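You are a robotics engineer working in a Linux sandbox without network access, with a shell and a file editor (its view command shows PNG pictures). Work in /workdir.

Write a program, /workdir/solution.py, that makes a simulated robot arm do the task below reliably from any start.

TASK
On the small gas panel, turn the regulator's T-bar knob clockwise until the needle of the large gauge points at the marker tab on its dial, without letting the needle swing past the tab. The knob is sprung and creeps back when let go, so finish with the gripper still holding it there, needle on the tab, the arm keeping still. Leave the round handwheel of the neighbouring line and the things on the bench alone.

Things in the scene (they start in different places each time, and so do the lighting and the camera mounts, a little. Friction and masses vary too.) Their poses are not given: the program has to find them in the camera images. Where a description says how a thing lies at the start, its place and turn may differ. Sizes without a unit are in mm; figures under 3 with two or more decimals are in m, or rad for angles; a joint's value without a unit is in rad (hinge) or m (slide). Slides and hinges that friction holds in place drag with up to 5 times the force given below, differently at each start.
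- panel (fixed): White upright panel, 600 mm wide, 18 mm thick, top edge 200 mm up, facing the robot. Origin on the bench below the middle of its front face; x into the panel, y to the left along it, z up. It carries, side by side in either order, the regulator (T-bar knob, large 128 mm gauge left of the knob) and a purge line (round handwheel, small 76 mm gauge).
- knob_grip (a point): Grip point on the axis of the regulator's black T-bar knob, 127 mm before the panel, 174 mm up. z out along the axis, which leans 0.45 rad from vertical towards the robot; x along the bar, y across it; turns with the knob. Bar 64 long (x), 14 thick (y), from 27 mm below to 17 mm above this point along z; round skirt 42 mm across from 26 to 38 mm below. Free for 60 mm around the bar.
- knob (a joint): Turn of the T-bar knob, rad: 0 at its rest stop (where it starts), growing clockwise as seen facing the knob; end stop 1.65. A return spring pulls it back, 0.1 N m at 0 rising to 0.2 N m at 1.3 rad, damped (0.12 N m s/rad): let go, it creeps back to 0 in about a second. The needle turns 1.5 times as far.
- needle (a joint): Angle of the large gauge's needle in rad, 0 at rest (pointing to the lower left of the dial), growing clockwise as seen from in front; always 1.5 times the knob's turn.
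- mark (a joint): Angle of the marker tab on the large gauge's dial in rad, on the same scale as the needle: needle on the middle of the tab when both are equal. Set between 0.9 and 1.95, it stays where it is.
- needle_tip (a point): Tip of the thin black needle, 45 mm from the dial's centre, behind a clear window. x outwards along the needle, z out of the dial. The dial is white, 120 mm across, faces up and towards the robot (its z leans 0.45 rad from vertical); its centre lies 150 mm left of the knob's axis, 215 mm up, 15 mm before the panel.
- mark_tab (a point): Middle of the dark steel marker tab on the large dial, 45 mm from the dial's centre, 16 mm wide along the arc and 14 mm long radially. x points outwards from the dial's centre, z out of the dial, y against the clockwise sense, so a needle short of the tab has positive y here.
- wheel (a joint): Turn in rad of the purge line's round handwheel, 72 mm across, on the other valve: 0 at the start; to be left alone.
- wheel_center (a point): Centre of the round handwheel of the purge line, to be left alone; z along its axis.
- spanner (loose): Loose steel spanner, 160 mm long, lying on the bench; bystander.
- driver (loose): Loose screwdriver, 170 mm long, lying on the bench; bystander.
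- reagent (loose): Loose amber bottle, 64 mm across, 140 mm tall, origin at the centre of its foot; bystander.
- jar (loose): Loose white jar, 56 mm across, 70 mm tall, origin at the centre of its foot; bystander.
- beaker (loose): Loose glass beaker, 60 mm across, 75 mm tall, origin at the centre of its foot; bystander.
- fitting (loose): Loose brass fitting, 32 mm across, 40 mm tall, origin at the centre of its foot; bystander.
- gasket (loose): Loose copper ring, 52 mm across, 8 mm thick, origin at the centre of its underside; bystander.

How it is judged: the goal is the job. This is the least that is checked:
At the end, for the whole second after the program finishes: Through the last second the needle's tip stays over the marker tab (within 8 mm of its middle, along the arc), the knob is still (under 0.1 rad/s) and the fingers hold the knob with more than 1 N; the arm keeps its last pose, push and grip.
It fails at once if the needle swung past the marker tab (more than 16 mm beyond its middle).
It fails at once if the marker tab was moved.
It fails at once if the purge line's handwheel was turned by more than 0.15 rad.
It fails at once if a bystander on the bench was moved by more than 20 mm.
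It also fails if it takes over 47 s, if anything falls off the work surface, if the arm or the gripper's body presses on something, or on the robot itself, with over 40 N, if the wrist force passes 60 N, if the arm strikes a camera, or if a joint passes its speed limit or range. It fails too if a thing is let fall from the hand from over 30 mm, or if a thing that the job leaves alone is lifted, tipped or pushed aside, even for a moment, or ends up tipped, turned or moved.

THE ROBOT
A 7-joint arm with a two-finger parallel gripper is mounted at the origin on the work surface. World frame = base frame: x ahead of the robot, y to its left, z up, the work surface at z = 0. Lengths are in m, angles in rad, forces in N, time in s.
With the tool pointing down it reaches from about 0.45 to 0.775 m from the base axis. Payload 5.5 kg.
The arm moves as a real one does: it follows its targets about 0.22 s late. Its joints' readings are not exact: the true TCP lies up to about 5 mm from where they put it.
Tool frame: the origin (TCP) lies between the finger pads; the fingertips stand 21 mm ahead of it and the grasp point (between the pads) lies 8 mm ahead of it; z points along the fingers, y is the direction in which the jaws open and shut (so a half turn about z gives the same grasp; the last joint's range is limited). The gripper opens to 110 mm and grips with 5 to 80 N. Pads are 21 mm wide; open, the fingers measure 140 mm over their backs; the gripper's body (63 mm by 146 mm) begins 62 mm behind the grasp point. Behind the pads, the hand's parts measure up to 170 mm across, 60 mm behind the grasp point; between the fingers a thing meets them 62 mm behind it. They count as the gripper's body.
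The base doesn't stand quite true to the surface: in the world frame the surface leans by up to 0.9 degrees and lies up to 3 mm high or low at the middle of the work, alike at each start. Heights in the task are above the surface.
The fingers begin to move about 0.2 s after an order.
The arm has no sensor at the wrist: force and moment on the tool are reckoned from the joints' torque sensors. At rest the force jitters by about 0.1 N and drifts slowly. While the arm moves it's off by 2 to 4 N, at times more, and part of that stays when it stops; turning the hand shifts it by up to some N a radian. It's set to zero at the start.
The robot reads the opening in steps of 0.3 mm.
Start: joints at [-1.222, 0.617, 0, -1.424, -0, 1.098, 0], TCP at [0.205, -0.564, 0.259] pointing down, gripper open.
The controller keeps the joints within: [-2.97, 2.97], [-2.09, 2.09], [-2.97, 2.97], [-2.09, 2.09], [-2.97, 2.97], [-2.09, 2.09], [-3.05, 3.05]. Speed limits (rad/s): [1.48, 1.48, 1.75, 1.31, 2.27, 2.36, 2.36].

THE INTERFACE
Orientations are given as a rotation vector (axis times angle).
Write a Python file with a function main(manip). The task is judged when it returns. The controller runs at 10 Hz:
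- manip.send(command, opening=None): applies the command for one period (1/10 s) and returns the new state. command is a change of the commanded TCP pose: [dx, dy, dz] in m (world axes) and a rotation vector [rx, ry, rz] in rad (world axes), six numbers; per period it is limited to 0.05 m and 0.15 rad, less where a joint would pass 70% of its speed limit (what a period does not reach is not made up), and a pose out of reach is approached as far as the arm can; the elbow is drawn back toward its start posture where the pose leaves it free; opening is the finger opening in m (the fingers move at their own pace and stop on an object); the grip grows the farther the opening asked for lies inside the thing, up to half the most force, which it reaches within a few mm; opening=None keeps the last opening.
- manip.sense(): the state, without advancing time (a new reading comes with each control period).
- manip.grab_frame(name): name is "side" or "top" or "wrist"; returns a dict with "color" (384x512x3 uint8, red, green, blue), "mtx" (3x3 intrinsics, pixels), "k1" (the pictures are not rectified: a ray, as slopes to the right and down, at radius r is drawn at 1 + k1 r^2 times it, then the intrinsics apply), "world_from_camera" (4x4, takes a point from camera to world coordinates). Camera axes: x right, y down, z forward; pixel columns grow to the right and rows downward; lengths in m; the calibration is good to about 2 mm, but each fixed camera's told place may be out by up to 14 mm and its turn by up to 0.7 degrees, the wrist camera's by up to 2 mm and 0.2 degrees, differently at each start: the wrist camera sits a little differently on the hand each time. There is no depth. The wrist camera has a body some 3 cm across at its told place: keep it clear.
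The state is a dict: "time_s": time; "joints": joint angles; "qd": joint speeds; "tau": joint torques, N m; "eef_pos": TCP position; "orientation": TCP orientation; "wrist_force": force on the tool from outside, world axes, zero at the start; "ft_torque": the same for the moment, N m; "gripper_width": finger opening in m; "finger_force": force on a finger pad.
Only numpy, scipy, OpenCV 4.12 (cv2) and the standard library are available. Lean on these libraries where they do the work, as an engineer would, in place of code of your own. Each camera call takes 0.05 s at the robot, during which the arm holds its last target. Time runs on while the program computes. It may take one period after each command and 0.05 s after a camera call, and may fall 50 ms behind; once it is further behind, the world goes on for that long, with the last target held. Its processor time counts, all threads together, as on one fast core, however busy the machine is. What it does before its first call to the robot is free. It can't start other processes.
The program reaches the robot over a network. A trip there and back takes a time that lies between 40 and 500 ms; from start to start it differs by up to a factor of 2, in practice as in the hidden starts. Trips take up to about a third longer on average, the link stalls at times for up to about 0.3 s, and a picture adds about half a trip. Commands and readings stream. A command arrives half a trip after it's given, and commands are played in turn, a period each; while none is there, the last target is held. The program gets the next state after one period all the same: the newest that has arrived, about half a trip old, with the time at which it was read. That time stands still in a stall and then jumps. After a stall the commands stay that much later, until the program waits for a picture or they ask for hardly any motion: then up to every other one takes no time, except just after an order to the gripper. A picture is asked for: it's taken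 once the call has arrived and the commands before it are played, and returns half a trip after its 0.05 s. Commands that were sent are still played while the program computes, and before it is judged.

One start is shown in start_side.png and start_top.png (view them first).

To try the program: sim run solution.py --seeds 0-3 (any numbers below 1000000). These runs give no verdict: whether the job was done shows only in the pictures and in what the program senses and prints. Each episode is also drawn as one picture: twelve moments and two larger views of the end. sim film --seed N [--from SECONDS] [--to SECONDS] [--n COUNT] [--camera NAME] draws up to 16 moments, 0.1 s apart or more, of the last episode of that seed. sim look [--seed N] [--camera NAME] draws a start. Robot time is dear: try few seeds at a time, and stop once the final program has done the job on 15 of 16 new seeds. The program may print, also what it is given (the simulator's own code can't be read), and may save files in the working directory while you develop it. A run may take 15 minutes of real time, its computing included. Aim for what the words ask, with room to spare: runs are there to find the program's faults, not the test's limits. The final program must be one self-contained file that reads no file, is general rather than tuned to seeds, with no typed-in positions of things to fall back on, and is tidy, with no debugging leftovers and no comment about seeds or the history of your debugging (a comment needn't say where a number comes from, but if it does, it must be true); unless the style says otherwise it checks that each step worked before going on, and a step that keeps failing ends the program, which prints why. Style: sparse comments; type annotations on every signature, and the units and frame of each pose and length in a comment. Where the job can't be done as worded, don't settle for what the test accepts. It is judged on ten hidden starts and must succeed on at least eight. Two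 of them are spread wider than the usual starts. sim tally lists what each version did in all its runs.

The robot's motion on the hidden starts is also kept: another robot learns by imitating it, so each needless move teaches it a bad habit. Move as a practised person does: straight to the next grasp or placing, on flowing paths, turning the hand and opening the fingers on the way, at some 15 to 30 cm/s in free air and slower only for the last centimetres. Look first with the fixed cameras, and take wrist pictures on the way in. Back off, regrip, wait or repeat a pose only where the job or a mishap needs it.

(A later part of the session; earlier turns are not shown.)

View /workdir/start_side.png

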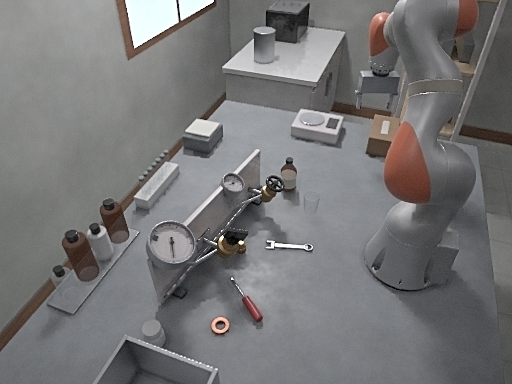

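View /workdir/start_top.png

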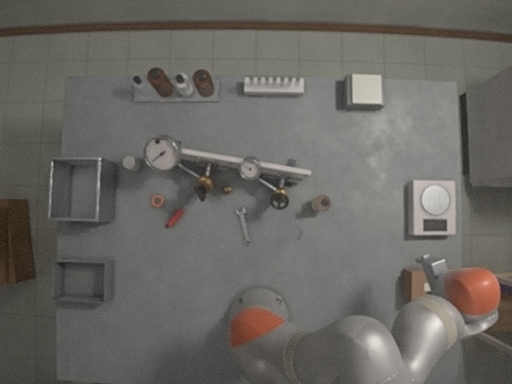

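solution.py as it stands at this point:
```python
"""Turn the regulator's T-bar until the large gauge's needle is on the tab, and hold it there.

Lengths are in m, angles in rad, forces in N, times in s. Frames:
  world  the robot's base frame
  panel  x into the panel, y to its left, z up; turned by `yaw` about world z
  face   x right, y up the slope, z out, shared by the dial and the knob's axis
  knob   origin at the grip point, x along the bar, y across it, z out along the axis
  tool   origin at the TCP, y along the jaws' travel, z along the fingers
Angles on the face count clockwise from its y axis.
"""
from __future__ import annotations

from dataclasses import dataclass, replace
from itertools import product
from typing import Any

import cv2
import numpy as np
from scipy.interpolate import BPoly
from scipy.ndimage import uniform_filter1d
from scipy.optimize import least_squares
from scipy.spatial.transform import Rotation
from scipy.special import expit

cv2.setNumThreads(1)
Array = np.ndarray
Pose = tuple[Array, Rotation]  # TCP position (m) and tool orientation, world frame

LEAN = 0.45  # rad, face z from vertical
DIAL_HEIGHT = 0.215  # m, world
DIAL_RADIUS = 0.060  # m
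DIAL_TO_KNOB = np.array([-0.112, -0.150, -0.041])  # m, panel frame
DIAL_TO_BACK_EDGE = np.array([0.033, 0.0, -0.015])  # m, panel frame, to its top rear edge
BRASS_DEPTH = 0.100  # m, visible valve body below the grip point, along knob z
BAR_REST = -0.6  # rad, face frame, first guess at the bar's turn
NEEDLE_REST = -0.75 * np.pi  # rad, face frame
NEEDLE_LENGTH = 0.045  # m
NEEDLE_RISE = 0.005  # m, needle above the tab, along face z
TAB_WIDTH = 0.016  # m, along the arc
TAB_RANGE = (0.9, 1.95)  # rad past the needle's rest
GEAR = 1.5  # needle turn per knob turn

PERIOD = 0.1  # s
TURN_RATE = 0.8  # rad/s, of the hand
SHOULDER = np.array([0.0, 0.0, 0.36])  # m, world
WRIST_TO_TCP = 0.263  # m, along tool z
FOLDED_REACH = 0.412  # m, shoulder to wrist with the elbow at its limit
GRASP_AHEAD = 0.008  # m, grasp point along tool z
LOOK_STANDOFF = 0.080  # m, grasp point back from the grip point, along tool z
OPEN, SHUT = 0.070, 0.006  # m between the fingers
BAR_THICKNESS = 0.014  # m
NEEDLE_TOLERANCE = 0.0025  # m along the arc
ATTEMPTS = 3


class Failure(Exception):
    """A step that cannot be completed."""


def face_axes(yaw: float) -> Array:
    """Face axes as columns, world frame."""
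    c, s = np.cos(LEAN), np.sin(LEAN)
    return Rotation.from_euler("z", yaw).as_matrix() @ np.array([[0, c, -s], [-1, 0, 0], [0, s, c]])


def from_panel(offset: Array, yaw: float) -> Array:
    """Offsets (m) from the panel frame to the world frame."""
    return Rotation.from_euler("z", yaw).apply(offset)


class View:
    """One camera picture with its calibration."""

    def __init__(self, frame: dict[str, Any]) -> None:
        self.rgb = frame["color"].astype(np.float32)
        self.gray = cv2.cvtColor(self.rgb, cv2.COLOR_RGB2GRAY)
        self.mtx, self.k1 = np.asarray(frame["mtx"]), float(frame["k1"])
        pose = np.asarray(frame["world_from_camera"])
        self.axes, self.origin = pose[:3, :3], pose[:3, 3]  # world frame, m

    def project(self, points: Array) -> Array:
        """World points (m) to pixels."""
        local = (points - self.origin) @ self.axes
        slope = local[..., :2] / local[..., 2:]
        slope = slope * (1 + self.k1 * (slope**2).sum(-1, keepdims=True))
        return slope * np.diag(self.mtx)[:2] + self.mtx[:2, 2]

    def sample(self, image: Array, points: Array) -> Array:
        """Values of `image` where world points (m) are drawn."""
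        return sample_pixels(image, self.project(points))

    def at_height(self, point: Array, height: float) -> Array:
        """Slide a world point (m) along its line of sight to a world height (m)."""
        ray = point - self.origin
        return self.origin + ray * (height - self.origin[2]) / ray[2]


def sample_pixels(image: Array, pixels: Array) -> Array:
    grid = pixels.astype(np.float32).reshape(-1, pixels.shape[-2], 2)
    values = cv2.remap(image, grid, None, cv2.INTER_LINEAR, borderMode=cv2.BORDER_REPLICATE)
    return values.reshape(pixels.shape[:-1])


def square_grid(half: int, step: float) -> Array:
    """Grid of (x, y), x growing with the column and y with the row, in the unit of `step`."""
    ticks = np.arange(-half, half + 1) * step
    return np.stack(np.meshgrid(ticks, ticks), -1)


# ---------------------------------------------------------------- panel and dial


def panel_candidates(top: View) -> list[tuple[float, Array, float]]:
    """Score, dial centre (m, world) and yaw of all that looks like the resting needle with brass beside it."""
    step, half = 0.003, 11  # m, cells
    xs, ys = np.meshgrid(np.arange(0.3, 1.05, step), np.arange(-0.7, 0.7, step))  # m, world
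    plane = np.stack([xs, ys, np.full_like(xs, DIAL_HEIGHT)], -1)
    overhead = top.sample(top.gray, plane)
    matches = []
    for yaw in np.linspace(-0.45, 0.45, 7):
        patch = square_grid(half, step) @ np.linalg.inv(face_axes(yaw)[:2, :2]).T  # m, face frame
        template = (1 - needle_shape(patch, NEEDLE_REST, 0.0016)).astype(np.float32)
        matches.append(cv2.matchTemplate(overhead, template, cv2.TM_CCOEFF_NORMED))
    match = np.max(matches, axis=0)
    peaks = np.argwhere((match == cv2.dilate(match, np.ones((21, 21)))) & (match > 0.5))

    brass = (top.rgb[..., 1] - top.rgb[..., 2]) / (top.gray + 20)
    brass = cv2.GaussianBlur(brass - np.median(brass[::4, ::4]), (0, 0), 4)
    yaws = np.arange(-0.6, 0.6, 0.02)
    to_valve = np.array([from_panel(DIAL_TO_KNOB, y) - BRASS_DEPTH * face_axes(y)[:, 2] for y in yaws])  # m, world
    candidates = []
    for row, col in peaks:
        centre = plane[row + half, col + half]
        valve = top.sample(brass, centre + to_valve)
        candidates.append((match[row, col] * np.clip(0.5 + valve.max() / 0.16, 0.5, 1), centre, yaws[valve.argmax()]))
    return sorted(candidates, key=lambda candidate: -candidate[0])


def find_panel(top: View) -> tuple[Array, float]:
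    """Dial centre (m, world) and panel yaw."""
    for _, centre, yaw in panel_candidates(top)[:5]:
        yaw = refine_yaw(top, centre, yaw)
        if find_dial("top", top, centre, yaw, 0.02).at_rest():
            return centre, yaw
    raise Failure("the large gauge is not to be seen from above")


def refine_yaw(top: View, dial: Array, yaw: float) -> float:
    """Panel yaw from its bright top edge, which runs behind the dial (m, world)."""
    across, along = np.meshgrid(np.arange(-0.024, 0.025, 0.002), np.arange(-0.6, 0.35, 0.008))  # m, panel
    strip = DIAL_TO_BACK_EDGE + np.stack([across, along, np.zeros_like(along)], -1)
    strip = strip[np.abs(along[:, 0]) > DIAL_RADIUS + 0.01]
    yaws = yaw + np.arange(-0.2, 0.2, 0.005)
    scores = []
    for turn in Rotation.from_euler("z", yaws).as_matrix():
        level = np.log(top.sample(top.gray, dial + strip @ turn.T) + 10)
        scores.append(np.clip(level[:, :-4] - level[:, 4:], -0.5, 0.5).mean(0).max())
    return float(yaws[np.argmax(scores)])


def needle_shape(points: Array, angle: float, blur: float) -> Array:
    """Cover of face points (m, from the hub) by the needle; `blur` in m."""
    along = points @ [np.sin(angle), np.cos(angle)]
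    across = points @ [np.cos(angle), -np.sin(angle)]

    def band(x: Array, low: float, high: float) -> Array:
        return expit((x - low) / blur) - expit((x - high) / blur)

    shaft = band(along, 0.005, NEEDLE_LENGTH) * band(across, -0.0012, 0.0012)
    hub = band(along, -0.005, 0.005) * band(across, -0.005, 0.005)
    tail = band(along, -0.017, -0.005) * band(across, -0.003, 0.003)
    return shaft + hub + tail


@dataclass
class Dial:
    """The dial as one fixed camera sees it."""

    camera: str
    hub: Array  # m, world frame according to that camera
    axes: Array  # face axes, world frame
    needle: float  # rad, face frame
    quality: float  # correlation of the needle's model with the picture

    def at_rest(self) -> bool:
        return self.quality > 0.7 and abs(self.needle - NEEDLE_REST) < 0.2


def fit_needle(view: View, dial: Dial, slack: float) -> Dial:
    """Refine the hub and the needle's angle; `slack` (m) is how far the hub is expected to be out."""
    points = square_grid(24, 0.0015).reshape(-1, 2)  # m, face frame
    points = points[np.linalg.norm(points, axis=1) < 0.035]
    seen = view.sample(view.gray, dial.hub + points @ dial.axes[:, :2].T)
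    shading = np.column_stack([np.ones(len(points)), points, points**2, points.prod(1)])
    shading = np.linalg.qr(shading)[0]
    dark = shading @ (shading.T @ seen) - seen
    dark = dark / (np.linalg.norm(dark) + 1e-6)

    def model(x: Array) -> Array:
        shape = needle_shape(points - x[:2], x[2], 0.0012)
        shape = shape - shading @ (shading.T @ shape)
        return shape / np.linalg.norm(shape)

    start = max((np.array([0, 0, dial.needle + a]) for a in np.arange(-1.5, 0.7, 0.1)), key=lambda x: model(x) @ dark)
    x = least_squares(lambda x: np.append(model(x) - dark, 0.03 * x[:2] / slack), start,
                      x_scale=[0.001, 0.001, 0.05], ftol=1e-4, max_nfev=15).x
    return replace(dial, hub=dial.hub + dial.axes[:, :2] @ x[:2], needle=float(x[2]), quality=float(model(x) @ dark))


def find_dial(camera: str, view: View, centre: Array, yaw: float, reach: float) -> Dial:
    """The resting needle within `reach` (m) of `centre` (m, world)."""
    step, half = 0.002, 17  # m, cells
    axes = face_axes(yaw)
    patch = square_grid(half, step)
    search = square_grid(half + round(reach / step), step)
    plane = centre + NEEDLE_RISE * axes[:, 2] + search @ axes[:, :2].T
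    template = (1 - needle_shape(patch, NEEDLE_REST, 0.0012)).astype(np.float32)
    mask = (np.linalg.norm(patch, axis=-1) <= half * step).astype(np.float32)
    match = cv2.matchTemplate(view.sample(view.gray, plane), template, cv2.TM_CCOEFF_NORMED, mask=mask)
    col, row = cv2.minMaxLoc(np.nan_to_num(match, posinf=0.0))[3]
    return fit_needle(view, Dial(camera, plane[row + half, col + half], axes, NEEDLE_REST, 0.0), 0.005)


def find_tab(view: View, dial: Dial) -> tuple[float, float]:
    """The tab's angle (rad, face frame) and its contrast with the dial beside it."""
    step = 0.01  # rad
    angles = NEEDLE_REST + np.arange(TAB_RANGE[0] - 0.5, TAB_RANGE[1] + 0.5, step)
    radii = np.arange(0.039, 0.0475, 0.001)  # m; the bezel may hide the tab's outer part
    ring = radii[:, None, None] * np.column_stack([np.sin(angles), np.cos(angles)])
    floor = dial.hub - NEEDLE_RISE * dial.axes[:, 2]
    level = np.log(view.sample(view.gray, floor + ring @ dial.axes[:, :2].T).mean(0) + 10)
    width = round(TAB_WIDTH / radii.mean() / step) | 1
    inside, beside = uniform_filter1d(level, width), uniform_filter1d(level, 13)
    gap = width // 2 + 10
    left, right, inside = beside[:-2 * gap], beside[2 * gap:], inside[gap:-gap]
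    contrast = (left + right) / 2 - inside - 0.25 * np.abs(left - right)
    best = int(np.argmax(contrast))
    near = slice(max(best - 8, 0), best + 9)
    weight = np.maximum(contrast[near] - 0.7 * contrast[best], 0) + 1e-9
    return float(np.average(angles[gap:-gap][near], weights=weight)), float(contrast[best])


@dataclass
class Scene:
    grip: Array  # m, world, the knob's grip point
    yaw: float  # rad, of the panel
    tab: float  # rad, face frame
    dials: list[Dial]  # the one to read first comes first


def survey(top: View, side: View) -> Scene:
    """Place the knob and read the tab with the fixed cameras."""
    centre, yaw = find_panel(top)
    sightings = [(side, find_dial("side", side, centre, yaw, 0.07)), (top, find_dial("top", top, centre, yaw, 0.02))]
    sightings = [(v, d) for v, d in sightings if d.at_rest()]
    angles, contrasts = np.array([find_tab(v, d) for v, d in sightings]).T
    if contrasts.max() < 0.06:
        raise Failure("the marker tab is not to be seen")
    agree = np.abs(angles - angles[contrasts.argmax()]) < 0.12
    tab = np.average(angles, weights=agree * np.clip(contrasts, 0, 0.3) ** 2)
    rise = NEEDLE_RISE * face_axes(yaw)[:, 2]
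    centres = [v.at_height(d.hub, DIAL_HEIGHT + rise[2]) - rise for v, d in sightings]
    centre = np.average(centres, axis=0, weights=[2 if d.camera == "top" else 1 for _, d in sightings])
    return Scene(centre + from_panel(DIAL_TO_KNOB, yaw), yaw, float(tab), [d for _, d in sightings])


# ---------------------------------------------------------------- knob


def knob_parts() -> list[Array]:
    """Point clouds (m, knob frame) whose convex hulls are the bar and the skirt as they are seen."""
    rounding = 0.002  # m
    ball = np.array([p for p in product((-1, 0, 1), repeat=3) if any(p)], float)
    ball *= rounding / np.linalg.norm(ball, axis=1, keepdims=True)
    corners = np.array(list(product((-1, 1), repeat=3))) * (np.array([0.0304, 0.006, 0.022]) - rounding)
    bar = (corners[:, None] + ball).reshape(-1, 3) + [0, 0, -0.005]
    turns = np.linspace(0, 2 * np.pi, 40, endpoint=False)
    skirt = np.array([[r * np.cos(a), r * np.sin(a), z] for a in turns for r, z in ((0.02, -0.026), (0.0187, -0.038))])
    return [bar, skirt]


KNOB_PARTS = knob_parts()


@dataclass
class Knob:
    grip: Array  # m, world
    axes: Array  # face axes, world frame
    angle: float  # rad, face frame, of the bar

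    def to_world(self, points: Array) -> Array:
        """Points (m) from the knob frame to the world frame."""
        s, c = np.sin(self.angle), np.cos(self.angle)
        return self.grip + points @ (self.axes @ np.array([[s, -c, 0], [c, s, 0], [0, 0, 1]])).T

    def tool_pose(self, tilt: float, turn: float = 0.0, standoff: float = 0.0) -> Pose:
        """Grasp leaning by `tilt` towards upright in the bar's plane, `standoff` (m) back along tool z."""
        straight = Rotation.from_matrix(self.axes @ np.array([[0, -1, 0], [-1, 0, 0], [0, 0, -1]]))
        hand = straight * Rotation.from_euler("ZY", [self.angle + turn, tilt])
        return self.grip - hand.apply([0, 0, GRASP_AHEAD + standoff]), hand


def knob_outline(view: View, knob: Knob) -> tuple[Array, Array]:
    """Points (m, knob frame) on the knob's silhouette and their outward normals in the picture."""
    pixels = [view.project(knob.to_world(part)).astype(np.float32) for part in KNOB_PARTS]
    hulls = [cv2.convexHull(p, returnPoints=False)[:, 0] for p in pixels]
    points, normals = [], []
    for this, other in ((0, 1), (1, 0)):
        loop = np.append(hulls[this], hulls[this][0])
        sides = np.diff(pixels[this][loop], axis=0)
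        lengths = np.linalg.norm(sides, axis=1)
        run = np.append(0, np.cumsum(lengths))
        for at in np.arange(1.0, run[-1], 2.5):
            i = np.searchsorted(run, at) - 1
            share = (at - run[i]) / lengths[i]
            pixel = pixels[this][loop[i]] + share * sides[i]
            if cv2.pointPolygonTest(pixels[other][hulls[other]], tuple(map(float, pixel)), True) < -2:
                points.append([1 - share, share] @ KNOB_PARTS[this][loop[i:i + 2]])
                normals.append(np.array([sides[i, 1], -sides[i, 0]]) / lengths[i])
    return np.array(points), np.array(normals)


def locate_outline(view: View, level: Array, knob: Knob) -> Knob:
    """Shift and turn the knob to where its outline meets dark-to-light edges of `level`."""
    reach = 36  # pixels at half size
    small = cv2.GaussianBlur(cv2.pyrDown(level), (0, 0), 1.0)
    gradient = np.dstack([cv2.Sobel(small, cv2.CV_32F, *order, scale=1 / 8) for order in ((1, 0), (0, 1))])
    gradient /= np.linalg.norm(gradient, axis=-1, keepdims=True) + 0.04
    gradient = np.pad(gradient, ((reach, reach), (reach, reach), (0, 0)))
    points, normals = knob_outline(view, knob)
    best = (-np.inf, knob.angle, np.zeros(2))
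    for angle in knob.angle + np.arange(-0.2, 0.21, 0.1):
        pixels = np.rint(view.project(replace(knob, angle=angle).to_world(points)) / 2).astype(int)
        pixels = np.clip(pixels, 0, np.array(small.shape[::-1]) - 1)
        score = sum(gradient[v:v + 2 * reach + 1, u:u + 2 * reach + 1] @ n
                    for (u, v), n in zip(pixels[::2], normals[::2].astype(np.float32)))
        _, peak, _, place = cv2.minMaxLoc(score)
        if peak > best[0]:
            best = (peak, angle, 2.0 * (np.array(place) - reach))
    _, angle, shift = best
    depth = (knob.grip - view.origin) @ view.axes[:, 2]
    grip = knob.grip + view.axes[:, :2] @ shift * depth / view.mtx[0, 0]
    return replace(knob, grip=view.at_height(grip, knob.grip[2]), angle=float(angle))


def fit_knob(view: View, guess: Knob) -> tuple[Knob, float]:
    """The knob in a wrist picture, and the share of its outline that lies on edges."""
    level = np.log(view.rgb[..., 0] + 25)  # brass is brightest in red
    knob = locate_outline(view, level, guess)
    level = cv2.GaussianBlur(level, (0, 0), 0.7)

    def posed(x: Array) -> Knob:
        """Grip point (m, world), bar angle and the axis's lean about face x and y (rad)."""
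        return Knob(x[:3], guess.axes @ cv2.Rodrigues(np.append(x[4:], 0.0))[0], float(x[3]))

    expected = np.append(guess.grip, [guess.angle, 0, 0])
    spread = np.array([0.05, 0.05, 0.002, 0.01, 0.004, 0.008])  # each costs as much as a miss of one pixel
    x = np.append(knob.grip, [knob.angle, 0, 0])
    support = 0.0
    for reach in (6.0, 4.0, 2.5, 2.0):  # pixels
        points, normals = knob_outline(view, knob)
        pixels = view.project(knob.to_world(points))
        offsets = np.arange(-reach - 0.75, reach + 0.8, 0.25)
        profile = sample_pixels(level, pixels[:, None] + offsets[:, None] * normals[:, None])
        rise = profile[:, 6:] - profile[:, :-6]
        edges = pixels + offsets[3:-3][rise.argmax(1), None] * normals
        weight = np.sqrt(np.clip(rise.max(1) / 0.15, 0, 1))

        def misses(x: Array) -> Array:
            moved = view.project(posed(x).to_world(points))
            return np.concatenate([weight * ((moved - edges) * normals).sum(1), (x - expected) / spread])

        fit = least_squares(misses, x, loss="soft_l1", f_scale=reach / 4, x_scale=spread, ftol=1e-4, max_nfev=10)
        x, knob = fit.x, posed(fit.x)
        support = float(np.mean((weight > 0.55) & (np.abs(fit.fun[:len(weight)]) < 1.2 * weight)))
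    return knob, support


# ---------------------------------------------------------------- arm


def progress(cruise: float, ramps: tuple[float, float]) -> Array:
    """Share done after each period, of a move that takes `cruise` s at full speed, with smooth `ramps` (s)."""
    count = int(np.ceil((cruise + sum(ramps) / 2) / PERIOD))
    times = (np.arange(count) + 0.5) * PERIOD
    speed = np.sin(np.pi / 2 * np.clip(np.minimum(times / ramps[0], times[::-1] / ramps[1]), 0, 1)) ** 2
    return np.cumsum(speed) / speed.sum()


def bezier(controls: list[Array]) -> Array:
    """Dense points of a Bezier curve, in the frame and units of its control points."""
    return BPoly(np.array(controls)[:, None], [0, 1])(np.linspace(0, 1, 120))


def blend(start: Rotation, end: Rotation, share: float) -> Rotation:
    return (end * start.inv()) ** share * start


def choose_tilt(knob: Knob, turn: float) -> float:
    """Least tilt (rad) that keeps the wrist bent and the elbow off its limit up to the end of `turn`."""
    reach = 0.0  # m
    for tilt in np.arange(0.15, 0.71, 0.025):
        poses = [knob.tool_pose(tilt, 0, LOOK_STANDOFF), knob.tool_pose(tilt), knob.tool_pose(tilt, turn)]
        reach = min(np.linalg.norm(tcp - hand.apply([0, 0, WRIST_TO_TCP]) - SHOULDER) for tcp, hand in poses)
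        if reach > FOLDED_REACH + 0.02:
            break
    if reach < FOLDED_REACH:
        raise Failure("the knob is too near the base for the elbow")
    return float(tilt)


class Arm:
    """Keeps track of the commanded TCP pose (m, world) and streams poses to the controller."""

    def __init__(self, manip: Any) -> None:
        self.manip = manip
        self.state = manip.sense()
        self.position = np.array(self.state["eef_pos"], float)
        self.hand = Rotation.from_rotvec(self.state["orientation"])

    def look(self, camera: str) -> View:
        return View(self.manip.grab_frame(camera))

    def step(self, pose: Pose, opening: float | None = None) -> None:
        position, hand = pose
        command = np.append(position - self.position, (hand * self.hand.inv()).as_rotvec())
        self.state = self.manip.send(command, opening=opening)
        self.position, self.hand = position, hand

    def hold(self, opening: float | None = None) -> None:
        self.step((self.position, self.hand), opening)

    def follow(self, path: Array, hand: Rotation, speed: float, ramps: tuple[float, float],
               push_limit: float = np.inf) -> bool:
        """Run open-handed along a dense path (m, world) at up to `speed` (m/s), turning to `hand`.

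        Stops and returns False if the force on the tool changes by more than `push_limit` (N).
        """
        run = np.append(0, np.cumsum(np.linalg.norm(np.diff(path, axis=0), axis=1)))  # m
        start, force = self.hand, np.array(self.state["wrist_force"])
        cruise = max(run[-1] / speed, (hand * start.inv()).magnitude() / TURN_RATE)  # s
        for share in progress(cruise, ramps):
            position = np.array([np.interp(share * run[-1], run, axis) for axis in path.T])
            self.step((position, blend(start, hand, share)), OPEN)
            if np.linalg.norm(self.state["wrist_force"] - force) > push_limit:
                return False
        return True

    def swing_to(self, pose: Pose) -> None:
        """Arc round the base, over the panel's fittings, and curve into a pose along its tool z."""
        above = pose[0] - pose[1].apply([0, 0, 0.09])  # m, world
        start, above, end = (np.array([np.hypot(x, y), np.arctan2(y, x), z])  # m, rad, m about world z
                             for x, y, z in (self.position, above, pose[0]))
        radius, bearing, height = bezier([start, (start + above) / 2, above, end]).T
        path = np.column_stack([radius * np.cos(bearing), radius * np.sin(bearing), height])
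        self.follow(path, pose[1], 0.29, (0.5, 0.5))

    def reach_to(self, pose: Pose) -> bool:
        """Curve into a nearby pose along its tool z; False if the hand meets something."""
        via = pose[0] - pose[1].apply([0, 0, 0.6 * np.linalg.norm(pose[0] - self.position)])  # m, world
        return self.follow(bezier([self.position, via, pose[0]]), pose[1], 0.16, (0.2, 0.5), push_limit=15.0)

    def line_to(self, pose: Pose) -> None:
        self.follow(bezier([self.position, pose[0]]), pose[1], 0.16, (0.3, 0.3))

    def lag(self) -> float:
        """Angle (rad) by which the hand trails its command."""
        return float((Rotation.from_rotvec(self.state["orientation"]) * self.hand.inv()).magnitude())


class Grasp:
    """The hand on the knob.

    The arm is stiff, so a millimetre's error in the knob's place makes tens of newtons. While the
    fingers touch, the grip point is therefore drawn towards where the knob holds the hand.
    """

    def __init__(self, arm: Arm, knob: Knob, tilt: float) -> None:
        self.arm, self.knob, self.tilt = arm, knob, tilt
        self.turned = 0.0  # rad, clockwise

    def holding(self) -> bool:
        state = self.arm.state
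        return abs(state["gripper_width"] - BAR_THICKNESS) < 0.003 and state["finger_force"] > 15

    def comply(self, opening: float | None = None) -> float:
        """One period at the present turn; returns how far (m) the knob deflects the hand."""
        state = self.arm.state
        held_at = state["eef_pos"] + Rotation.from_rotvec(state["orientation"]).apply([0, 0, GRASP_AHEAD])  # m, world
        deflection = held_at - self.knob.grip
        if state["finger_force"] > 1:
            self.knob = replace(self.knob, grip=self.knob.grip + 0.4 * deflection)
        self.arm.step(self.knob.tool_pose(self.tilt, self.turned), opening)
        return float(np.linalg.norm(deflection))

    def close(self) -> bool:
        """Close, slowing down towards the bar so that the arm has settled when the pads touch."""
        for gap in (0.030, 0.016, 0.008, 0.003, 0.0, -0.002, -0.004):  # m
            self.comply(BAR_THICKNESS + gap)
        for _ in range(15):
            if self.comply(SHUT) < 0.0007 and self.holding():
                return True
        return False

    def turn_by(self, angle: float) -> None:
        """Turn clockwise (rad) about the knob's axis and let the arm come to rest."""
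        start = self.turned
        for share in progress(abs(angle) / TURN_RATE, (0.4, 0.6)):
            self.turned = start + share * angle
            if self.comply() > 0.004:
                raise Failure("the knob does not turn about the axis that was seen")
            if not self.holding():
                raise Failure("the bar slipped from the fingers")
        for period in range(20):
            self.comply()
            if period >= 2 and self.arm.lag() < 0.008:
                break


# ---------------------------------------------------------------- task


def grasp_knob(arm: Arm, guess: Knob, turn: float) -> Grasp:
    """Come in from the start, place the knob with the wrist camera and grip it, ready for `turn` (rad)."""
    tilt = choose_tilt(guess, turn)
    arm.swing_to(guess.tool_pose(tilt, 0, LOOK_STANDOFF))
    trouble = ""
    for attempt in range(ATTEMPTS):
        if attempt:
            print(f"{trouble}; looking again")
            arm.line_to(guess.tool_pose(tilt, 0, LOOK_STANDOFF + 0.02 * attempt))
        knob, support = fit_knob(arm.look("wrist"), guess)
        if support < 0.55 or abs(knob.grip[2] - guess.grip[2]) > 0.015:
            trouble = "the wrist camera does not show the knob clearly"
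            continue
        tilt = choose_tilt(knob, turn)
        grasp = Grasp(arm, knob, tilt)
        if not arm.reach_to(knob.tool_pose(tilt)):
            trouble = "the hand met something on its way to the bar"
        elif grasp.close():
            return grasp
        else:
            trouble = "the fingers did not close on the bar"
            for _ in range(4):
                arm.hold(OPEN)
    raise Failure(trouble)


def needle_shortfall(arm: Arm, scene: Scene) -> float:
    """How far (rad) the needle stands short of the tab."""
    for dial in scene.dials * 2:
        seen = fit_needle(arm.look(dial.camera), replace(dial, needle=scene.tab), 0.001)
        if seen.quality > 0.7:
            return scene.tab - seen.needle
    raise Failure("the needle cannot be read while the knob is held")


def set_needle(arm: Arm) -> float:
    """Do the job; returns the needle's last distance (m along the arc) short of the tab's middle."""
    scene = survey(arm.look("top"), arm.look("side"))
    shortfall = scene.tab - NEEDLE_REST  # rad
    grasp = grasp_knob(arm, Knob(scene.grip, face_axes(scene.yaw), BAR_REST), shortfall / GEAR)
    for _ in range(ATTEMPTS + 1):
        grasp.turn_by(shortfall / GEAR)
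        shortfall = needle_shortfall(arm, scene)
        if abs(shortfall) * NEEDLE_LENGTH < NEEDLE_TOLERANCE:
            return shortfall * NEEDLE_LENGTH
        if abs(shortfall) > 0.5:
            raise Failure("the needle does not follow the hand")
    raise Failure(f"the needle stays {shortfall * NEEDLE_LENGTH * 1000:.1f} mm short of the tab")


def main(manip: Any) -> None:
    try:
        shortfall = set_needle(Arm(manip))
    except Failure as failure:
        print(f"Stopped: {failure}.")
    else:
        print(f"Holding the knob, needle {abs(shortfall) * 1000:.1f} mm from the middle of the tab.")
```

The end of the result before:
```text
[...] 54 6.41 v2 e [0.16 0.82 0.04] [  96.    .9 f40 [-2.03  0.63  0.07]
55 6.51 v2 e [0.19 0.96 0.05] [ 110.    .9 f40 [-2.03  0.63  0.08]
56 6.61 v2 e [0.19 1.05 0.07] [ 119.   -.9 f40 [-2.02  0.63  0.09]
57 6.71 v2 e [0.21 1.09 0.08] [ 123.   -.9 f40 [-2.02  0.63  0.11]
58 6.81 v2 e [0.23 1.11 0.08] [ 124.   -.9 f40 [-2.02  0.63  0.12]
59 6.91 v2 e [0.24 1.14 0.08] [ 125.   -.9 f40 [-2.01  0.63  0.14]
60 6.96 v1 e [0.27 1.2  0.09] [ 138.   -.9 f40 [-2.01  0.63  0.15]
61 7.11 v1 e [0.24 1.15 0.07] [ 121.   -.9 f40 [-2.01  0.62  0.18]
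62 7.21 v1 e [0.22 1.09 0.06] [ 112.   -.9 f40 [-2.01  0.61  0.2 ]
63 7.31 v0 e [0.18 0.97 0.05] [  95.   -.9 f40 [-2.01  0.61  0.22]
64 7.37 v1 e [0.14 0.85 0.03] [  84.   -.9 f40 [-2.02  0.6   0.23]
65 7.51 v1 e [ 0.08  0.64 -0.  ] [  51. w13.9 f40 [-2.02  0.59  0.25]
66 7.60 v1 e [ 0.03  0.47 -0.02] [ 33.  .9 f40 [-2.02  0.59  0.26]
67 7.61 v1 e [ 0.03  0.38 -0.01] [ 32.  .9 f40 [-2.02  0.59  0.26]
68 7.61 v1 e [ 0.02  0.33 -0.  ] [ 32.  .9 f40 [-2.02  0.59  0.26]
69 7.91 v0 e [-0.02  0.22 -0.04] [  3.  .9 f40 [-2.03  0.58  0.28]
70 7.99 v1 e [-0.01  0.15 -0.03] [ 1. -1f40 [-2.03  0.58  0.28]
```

```bash
cd /workdir; python3 - <<'E'
s=open('solution.py').read()
def r(a,b):
    global s
    assert s.count(a)==1,a
    s=s.replace(a,b)
r("local = (points - self.origin) @ self.axes\n","local = (points - self.origin) @ self.axes  # m, camera frame\n")
r("BRASS_DEPTH = 0.100  # m, visible valve body below the grip point, along knob z","BRASS_DEPTH = 0.100  # m along knob z, from the grip point down to the brass that shows from above")
r("np.zeros_like(along)], -1)\n","np.zeros_like(along)], -1)  # m, panel\n")
r("    def band(x: Array, low: float, high: float) -> Array:\n","    def band(x: Array, low: float, high: float) -> Array:  # m, along or across the needle\n")
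r("    def model(x: Array) -> Array:\n","    def model(x: Array) -> Array:  # hub shift (m) and needle angle (rad), face frame\n")
r("patch = square_grid(half, step)\n","patch = square_grid(half, step)  # m, face frame\n")
r("round(reach / step), step)\n","round(reach / step), step)  # m, face frame\n")
r("search @ axes[:, :2].T\n","search @ axes[:, :2].T  # m, world\n")
r("np.column_stack([np.sin(angles), np.cos(angles)])\n","np.column_stack([np.sin(angles), np.cos(angles)])  # m, face frame\n")
r("NEEDLE_RISE * dial.axes[:, 2]\n","NEEDLE_RISE * dial.axes[:, 2]  # m, world\n")
r("rise = NEEDLE_RISE * face_axes(yaw)[:, 2]\n","rise = NEEDLE_RISE * face_axes(yaw)[:, 2]  # m, world\n")
r("- rise for v, d in sightings]\n","- rise for v, d in sightings]  # m, world\n")
r("@ view.axes[:, 2]\n","@ view.axes[:, 2]  # m, along camera z\n")
r("shift * depth / view.mtx[0, 0]\n","shift * depth / view.mtx[0, 0]  # m, world\n")
r("# each costs as much as a miss of one pixel","# m and rad that cost as much as one pixel")
r("radius * np.sin(bearing), height])\n","radius * np.sin(bearing), height])  # m, world\n")
r("deflection = held_at - self.knob.grip\n","deflection = held_at - self.knob.grip  # m, world\n")
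r('"""Grasp leaning by `tilt` towards upright in the bar\'s plane, `standoff` (m) back along tool z."""','"""TCP pose (m, world), `tilt` nearer upright in the bar\'s plane and `standoff` (m) back along tool z."""')
r("makes tens of newtons","makes 10 N or more")
r("curve into a pose along its tool z","curve into a pose (m, world) along its tool z")
r("Curve into a nearby pose along","Curve into a nearby pose (m, world) along")
r("    def line_to(self, pose: Pose) -> None:\n","    def line_to(self, pose: Pose) -> None:\n        \"\"\"Go straight to a pose (m, world).\"\"\"\n")
r("    def step(self, pose: Pose, opening: float | None = None) -> None:\n","    def step(self, pose: Pose, opening: float | None = None) -> None:\n        \"\"\"Command a pose (m, world) and a finger opening (m) for one period.\"\"\"\n")
open('solution.py','w').write(s)
E
awk 'length>120' solution.py; sim run solution.py --seeds 5000-5007
```

```text
seed 5000: ran (9.44 s)
  peaks (forces smoothed over 0.04 s; joint_speed as a share of its limit): {'wrist_N': 7.54, 'joint_speed': 0.37}
  printed:
    Holding the knob, needle 0.5 mm from the middle of the tab.
seed 5001: ran (9.84 s)
  peaks (forces smoothed over 0.04 s; joint_speed as a share of its limit): {'wrist_N': 16.47, 'joint_speed': 0.25}
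  printed:
    Holding the knob, needle 1.4 mm from the middle of the tab.
seed 5002: ran (9.15 s, 0.05 s of it while the program computed)
  peaks (forces smoothed over 0.04 s; joint_speed as a share of its limit): {'wrist_N': 17.45, 'joint_speed': 0.23}
  printed:
    Holding the knob, needle 0.7 mm from the middle of the tab.
seed 5003: ran (9.14 s, 0.07 s of it while the program computed)
  peaks (forces smoothed over 0.04 s; joint_speed as a share of its limit): {'wrist_N': 4.84, 'joint_speed': 0.25}
  printed:
    Holding the knob, needle 0.7 mm from the middle of the tab.
seed 5004: ran (9.93 s)
  peaks (forces smoothed over 0.04 s; joint_speed as a share of its limit): {'wrist_N': 13.97, 'joint_speed': 0.37}
  printed:
    Holding the knob, needle 0.5 mm from the middle of the tab.
seed 5005: ran (9.96 s)
  peaks (forces smoothed over 0.04 s; joint_speed as a share of its limit): {'wrist_N': 14.99, 'joint_speed': 0.22}
  printed:
    Holding the knob, needle 1.5 mm from the middle of the tab.
seed 5006: ran (9.4 s)
  peaks (forces smoothed over 0.04 s; joint_speed as a share of its limit): {'wrist_N': 4.47, 'joint_speed': 0.19}
  printed:
    Holding the knob, needle 0.6 mm from the middle of the tab.
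seed 5007: ran (10.0 s)
  peaks (forces smoothed over 0.04 s; joint_speed as a share of its limit): {'wrist_N': 21.61, 'joint_speed': 0.36}
  printed:
    Holding the knob, needle 0.6 mm from the middle of the tab.
seed 5000 drawn, picture: /workdir/pics/film_26_5000.png
seed 5001 drawn, picture: /workdir/pics/film_26_5001.png
seed 5002 drawn, picture: /workdir/pics/film_26_5002.png
seed 5003 drawn, picture: /workdir/pics/film_26_5003.png
seed 5004 drawn, picture: /workdir/pics/film_26_5004.png
seed 5005 drawn, picture: /workdir/pics/film_26_5005.png
seed 5006 drawn, picture: /workdir/pics/film_26_5006.png
seed 5007 drawn, picture: /workdir/pics/film_26_5007.png
8 run
```

```bash
cd /workdir; sim run solution.py --seeds 5008-5015 | grep -v drawn; sim tally; python3 - <<'E'
import cv2,glob,numpy as np
T=[];W=[]
for s in range(5000,5016):
    im=cv2.imread(glob.glob(f'pics/film_*_{s}.png')[0]); t=im[675:,600:]
    T.append(cv2.resize(t[125:245,165:365],None,fx=2.5,fy=2.5,interpolation=cv2.INTER_CUBIC)); W.append(cv2.resize(im[675:,:600],(250,188)))
cv2.imwrite('dev/a.png',np.vstack([np.hstack(T[i:i+4]) for i in range(0,16,4)]+[np.hstack(W[i:i+8]) for i in (0,8)]))
E
```

View /workdir/dev/a.png

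```text
seed 5008: ran (9.24 s, 0.1 s of it while the program computed)
  peaks (forces smoothed over 0.04 s; joint_speed as a share of its limit): {'wrist_N': 10.79, 'joint_speed': 0.22}
  printed:
    Holding the knob, needle 1.2 mm from the middle of the tab.
seed 5009: ran (8.77 s)
  peaks (forces smoothed over 0.04 s; joint_speed as a share of its limit): {'wrist_N': 15.67, 'joint_speed': 0.29}
  printed:
    Holding the knob, needle 0.1 mm from the middle of the tab.
seed 5010: ran (10.29 s, 0.07 s of it while the program computed)
  peaks (forces smoothed over 0.04 s; joint_speed as a share of its limit): {'wrist_N': 9.36, 'joint_speed': 0.37}
  printed:
    Holding the knob, needle 0.2 mm from the middle of the tab.
seed 5011: ran (9.64 s, 0.05 s of it while the program computed)
  peaks (forces smoothed over 0.04 s; joint_speed as a share of its limit): {'wrist_N': 7.09, 'joint_speed': 0.31}
  printed:
    Holding the knob, needle 1.0 mm from the middle of the tab.
seed 5012: ran (9.05 s)
  peaks (forces smoothed over 0.04 s; joint_speed as a share of its limit): {'wrist_N': 6.45, 'joint_speed': 0.29}
  printed:
    Holding the knob, needle 0.3 mm from the middle of the tab.
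seed 5013: ran (10.07 s, 0.09 s of it while the program computed)
  peaks (forces smoothed over 0.04 s; joint_speed as a share of its limit): {'wrist_N': 15.33, 'joint_speed': 0.33}
  printed:
    Holding the knob, needle 0.6 mm from the middle of the tab.
seed 5014: ran (9.82 s)
  peaks (forces smoothed over 0.04 s; joint_speed as a share of its limit): {'wrist_N': 12.27, 'joint_speed': 0.23}
  printed:
    Holding the knob, needle 0.1 mm from the middle of the tab.
seed 5015: ran (9.97 s)
  peaks (forces smoothed over 0.04 s; joint_speed as a share of its limit): {'wrist_N': 13.18, 'joint_speed': 0.3}
  printed:
    Holding the knob, needle 0.6 mm from the middle of the tab.
8 run
version 1, dev/probe.py: 1 runs, on seeds 0; peak wrist force 0 N, highest fall 0 mm, largest shift of a thing to be left alone 0 mm
version 2, dev/probe.py: 7 runs, on seeds 1-4,6,8,11; peak wrist force 0 N, highest fall 0 mm, largest shift of a thing to be left alone 0 mm
version 3, dev/look.py: 2 runs, on seeds 0,6; peak wrist force 1 N, highest fall 0 mm, largest shift of a thing to be left alone 0 mm
version 4, dev/try.py: 1 runs, on seeds 0; peak wrist force 54 N, highest fall 0 mm, largest shift of a thing to be left alone 0 mm
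version 5, dev/try.py: 3 runs, on seeds 6,11,14; peak wrist force 11 N, highest fall 0 mm, largest shift of a thing to be left alone 0 mm
version 6, dev/try.py: 3 runs, on seeds 112,142,145; peak wrist force 18 N, highest fall 0 mm, largest shift of a thing to be left alone 0 mm
version 7, dev/inj.py: 1 runs, on seeds 148; peak wrist force 27 N, highest fall 0 mm, largest shift of a thing to be left alone 0 mm
version 8, solution.py as it stands: 16 runs, on seeds 5000-5015; peak wrist force 22 N, highest fall 0 mm, largest shift of a thing to be left alone 0 mm
```

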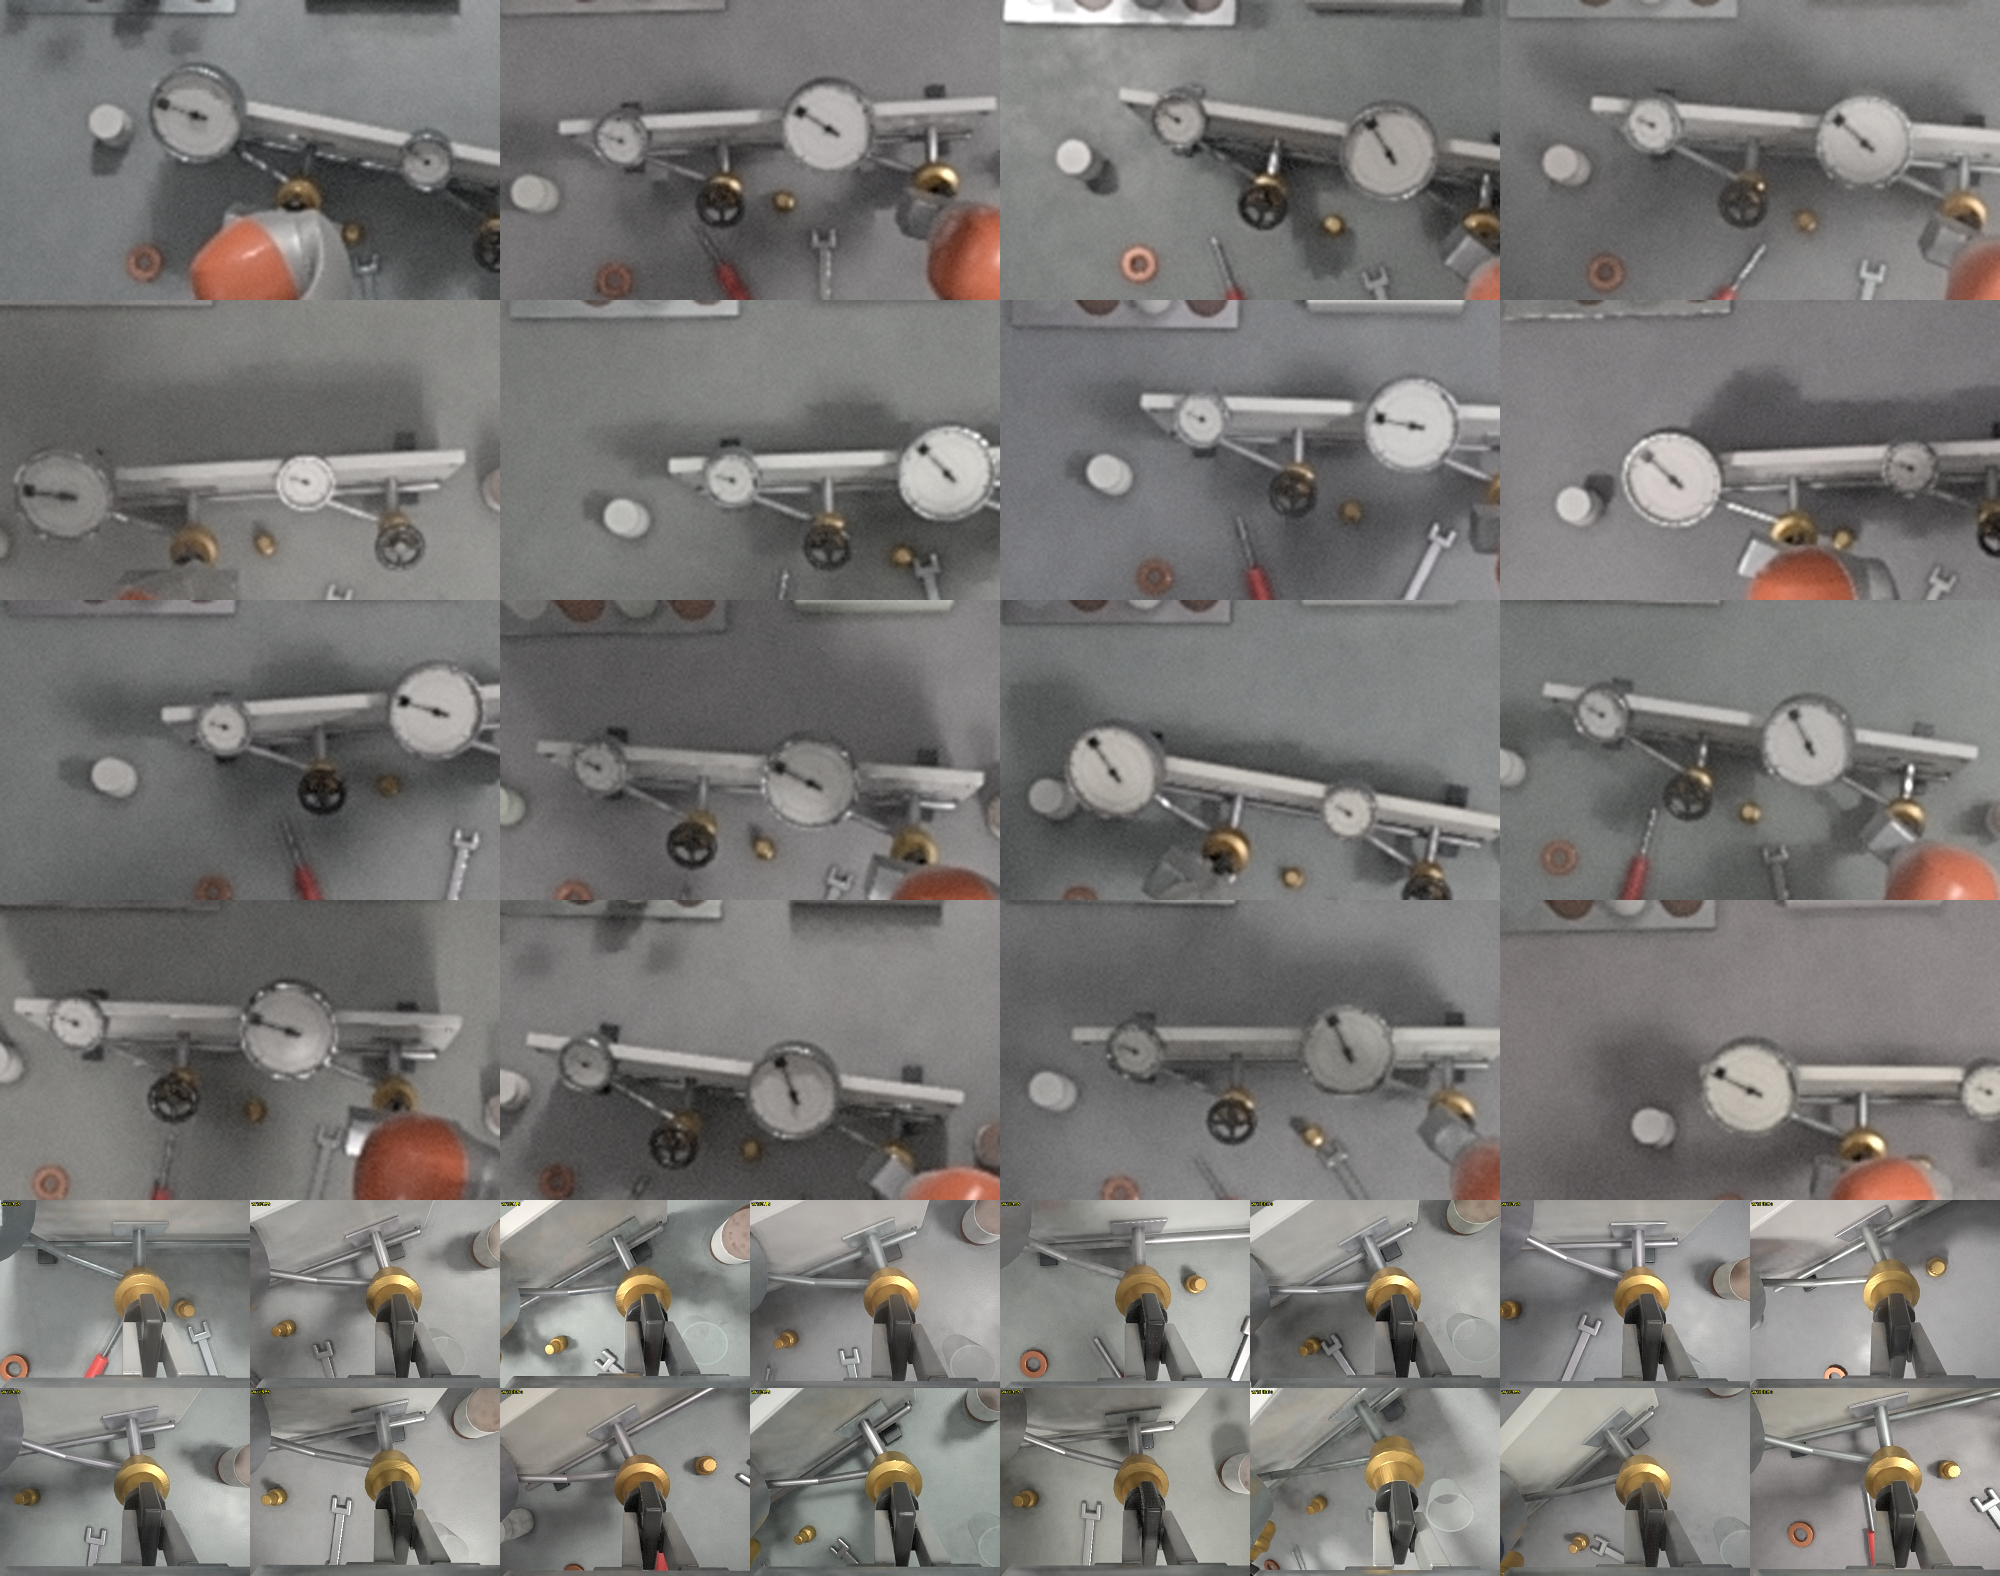

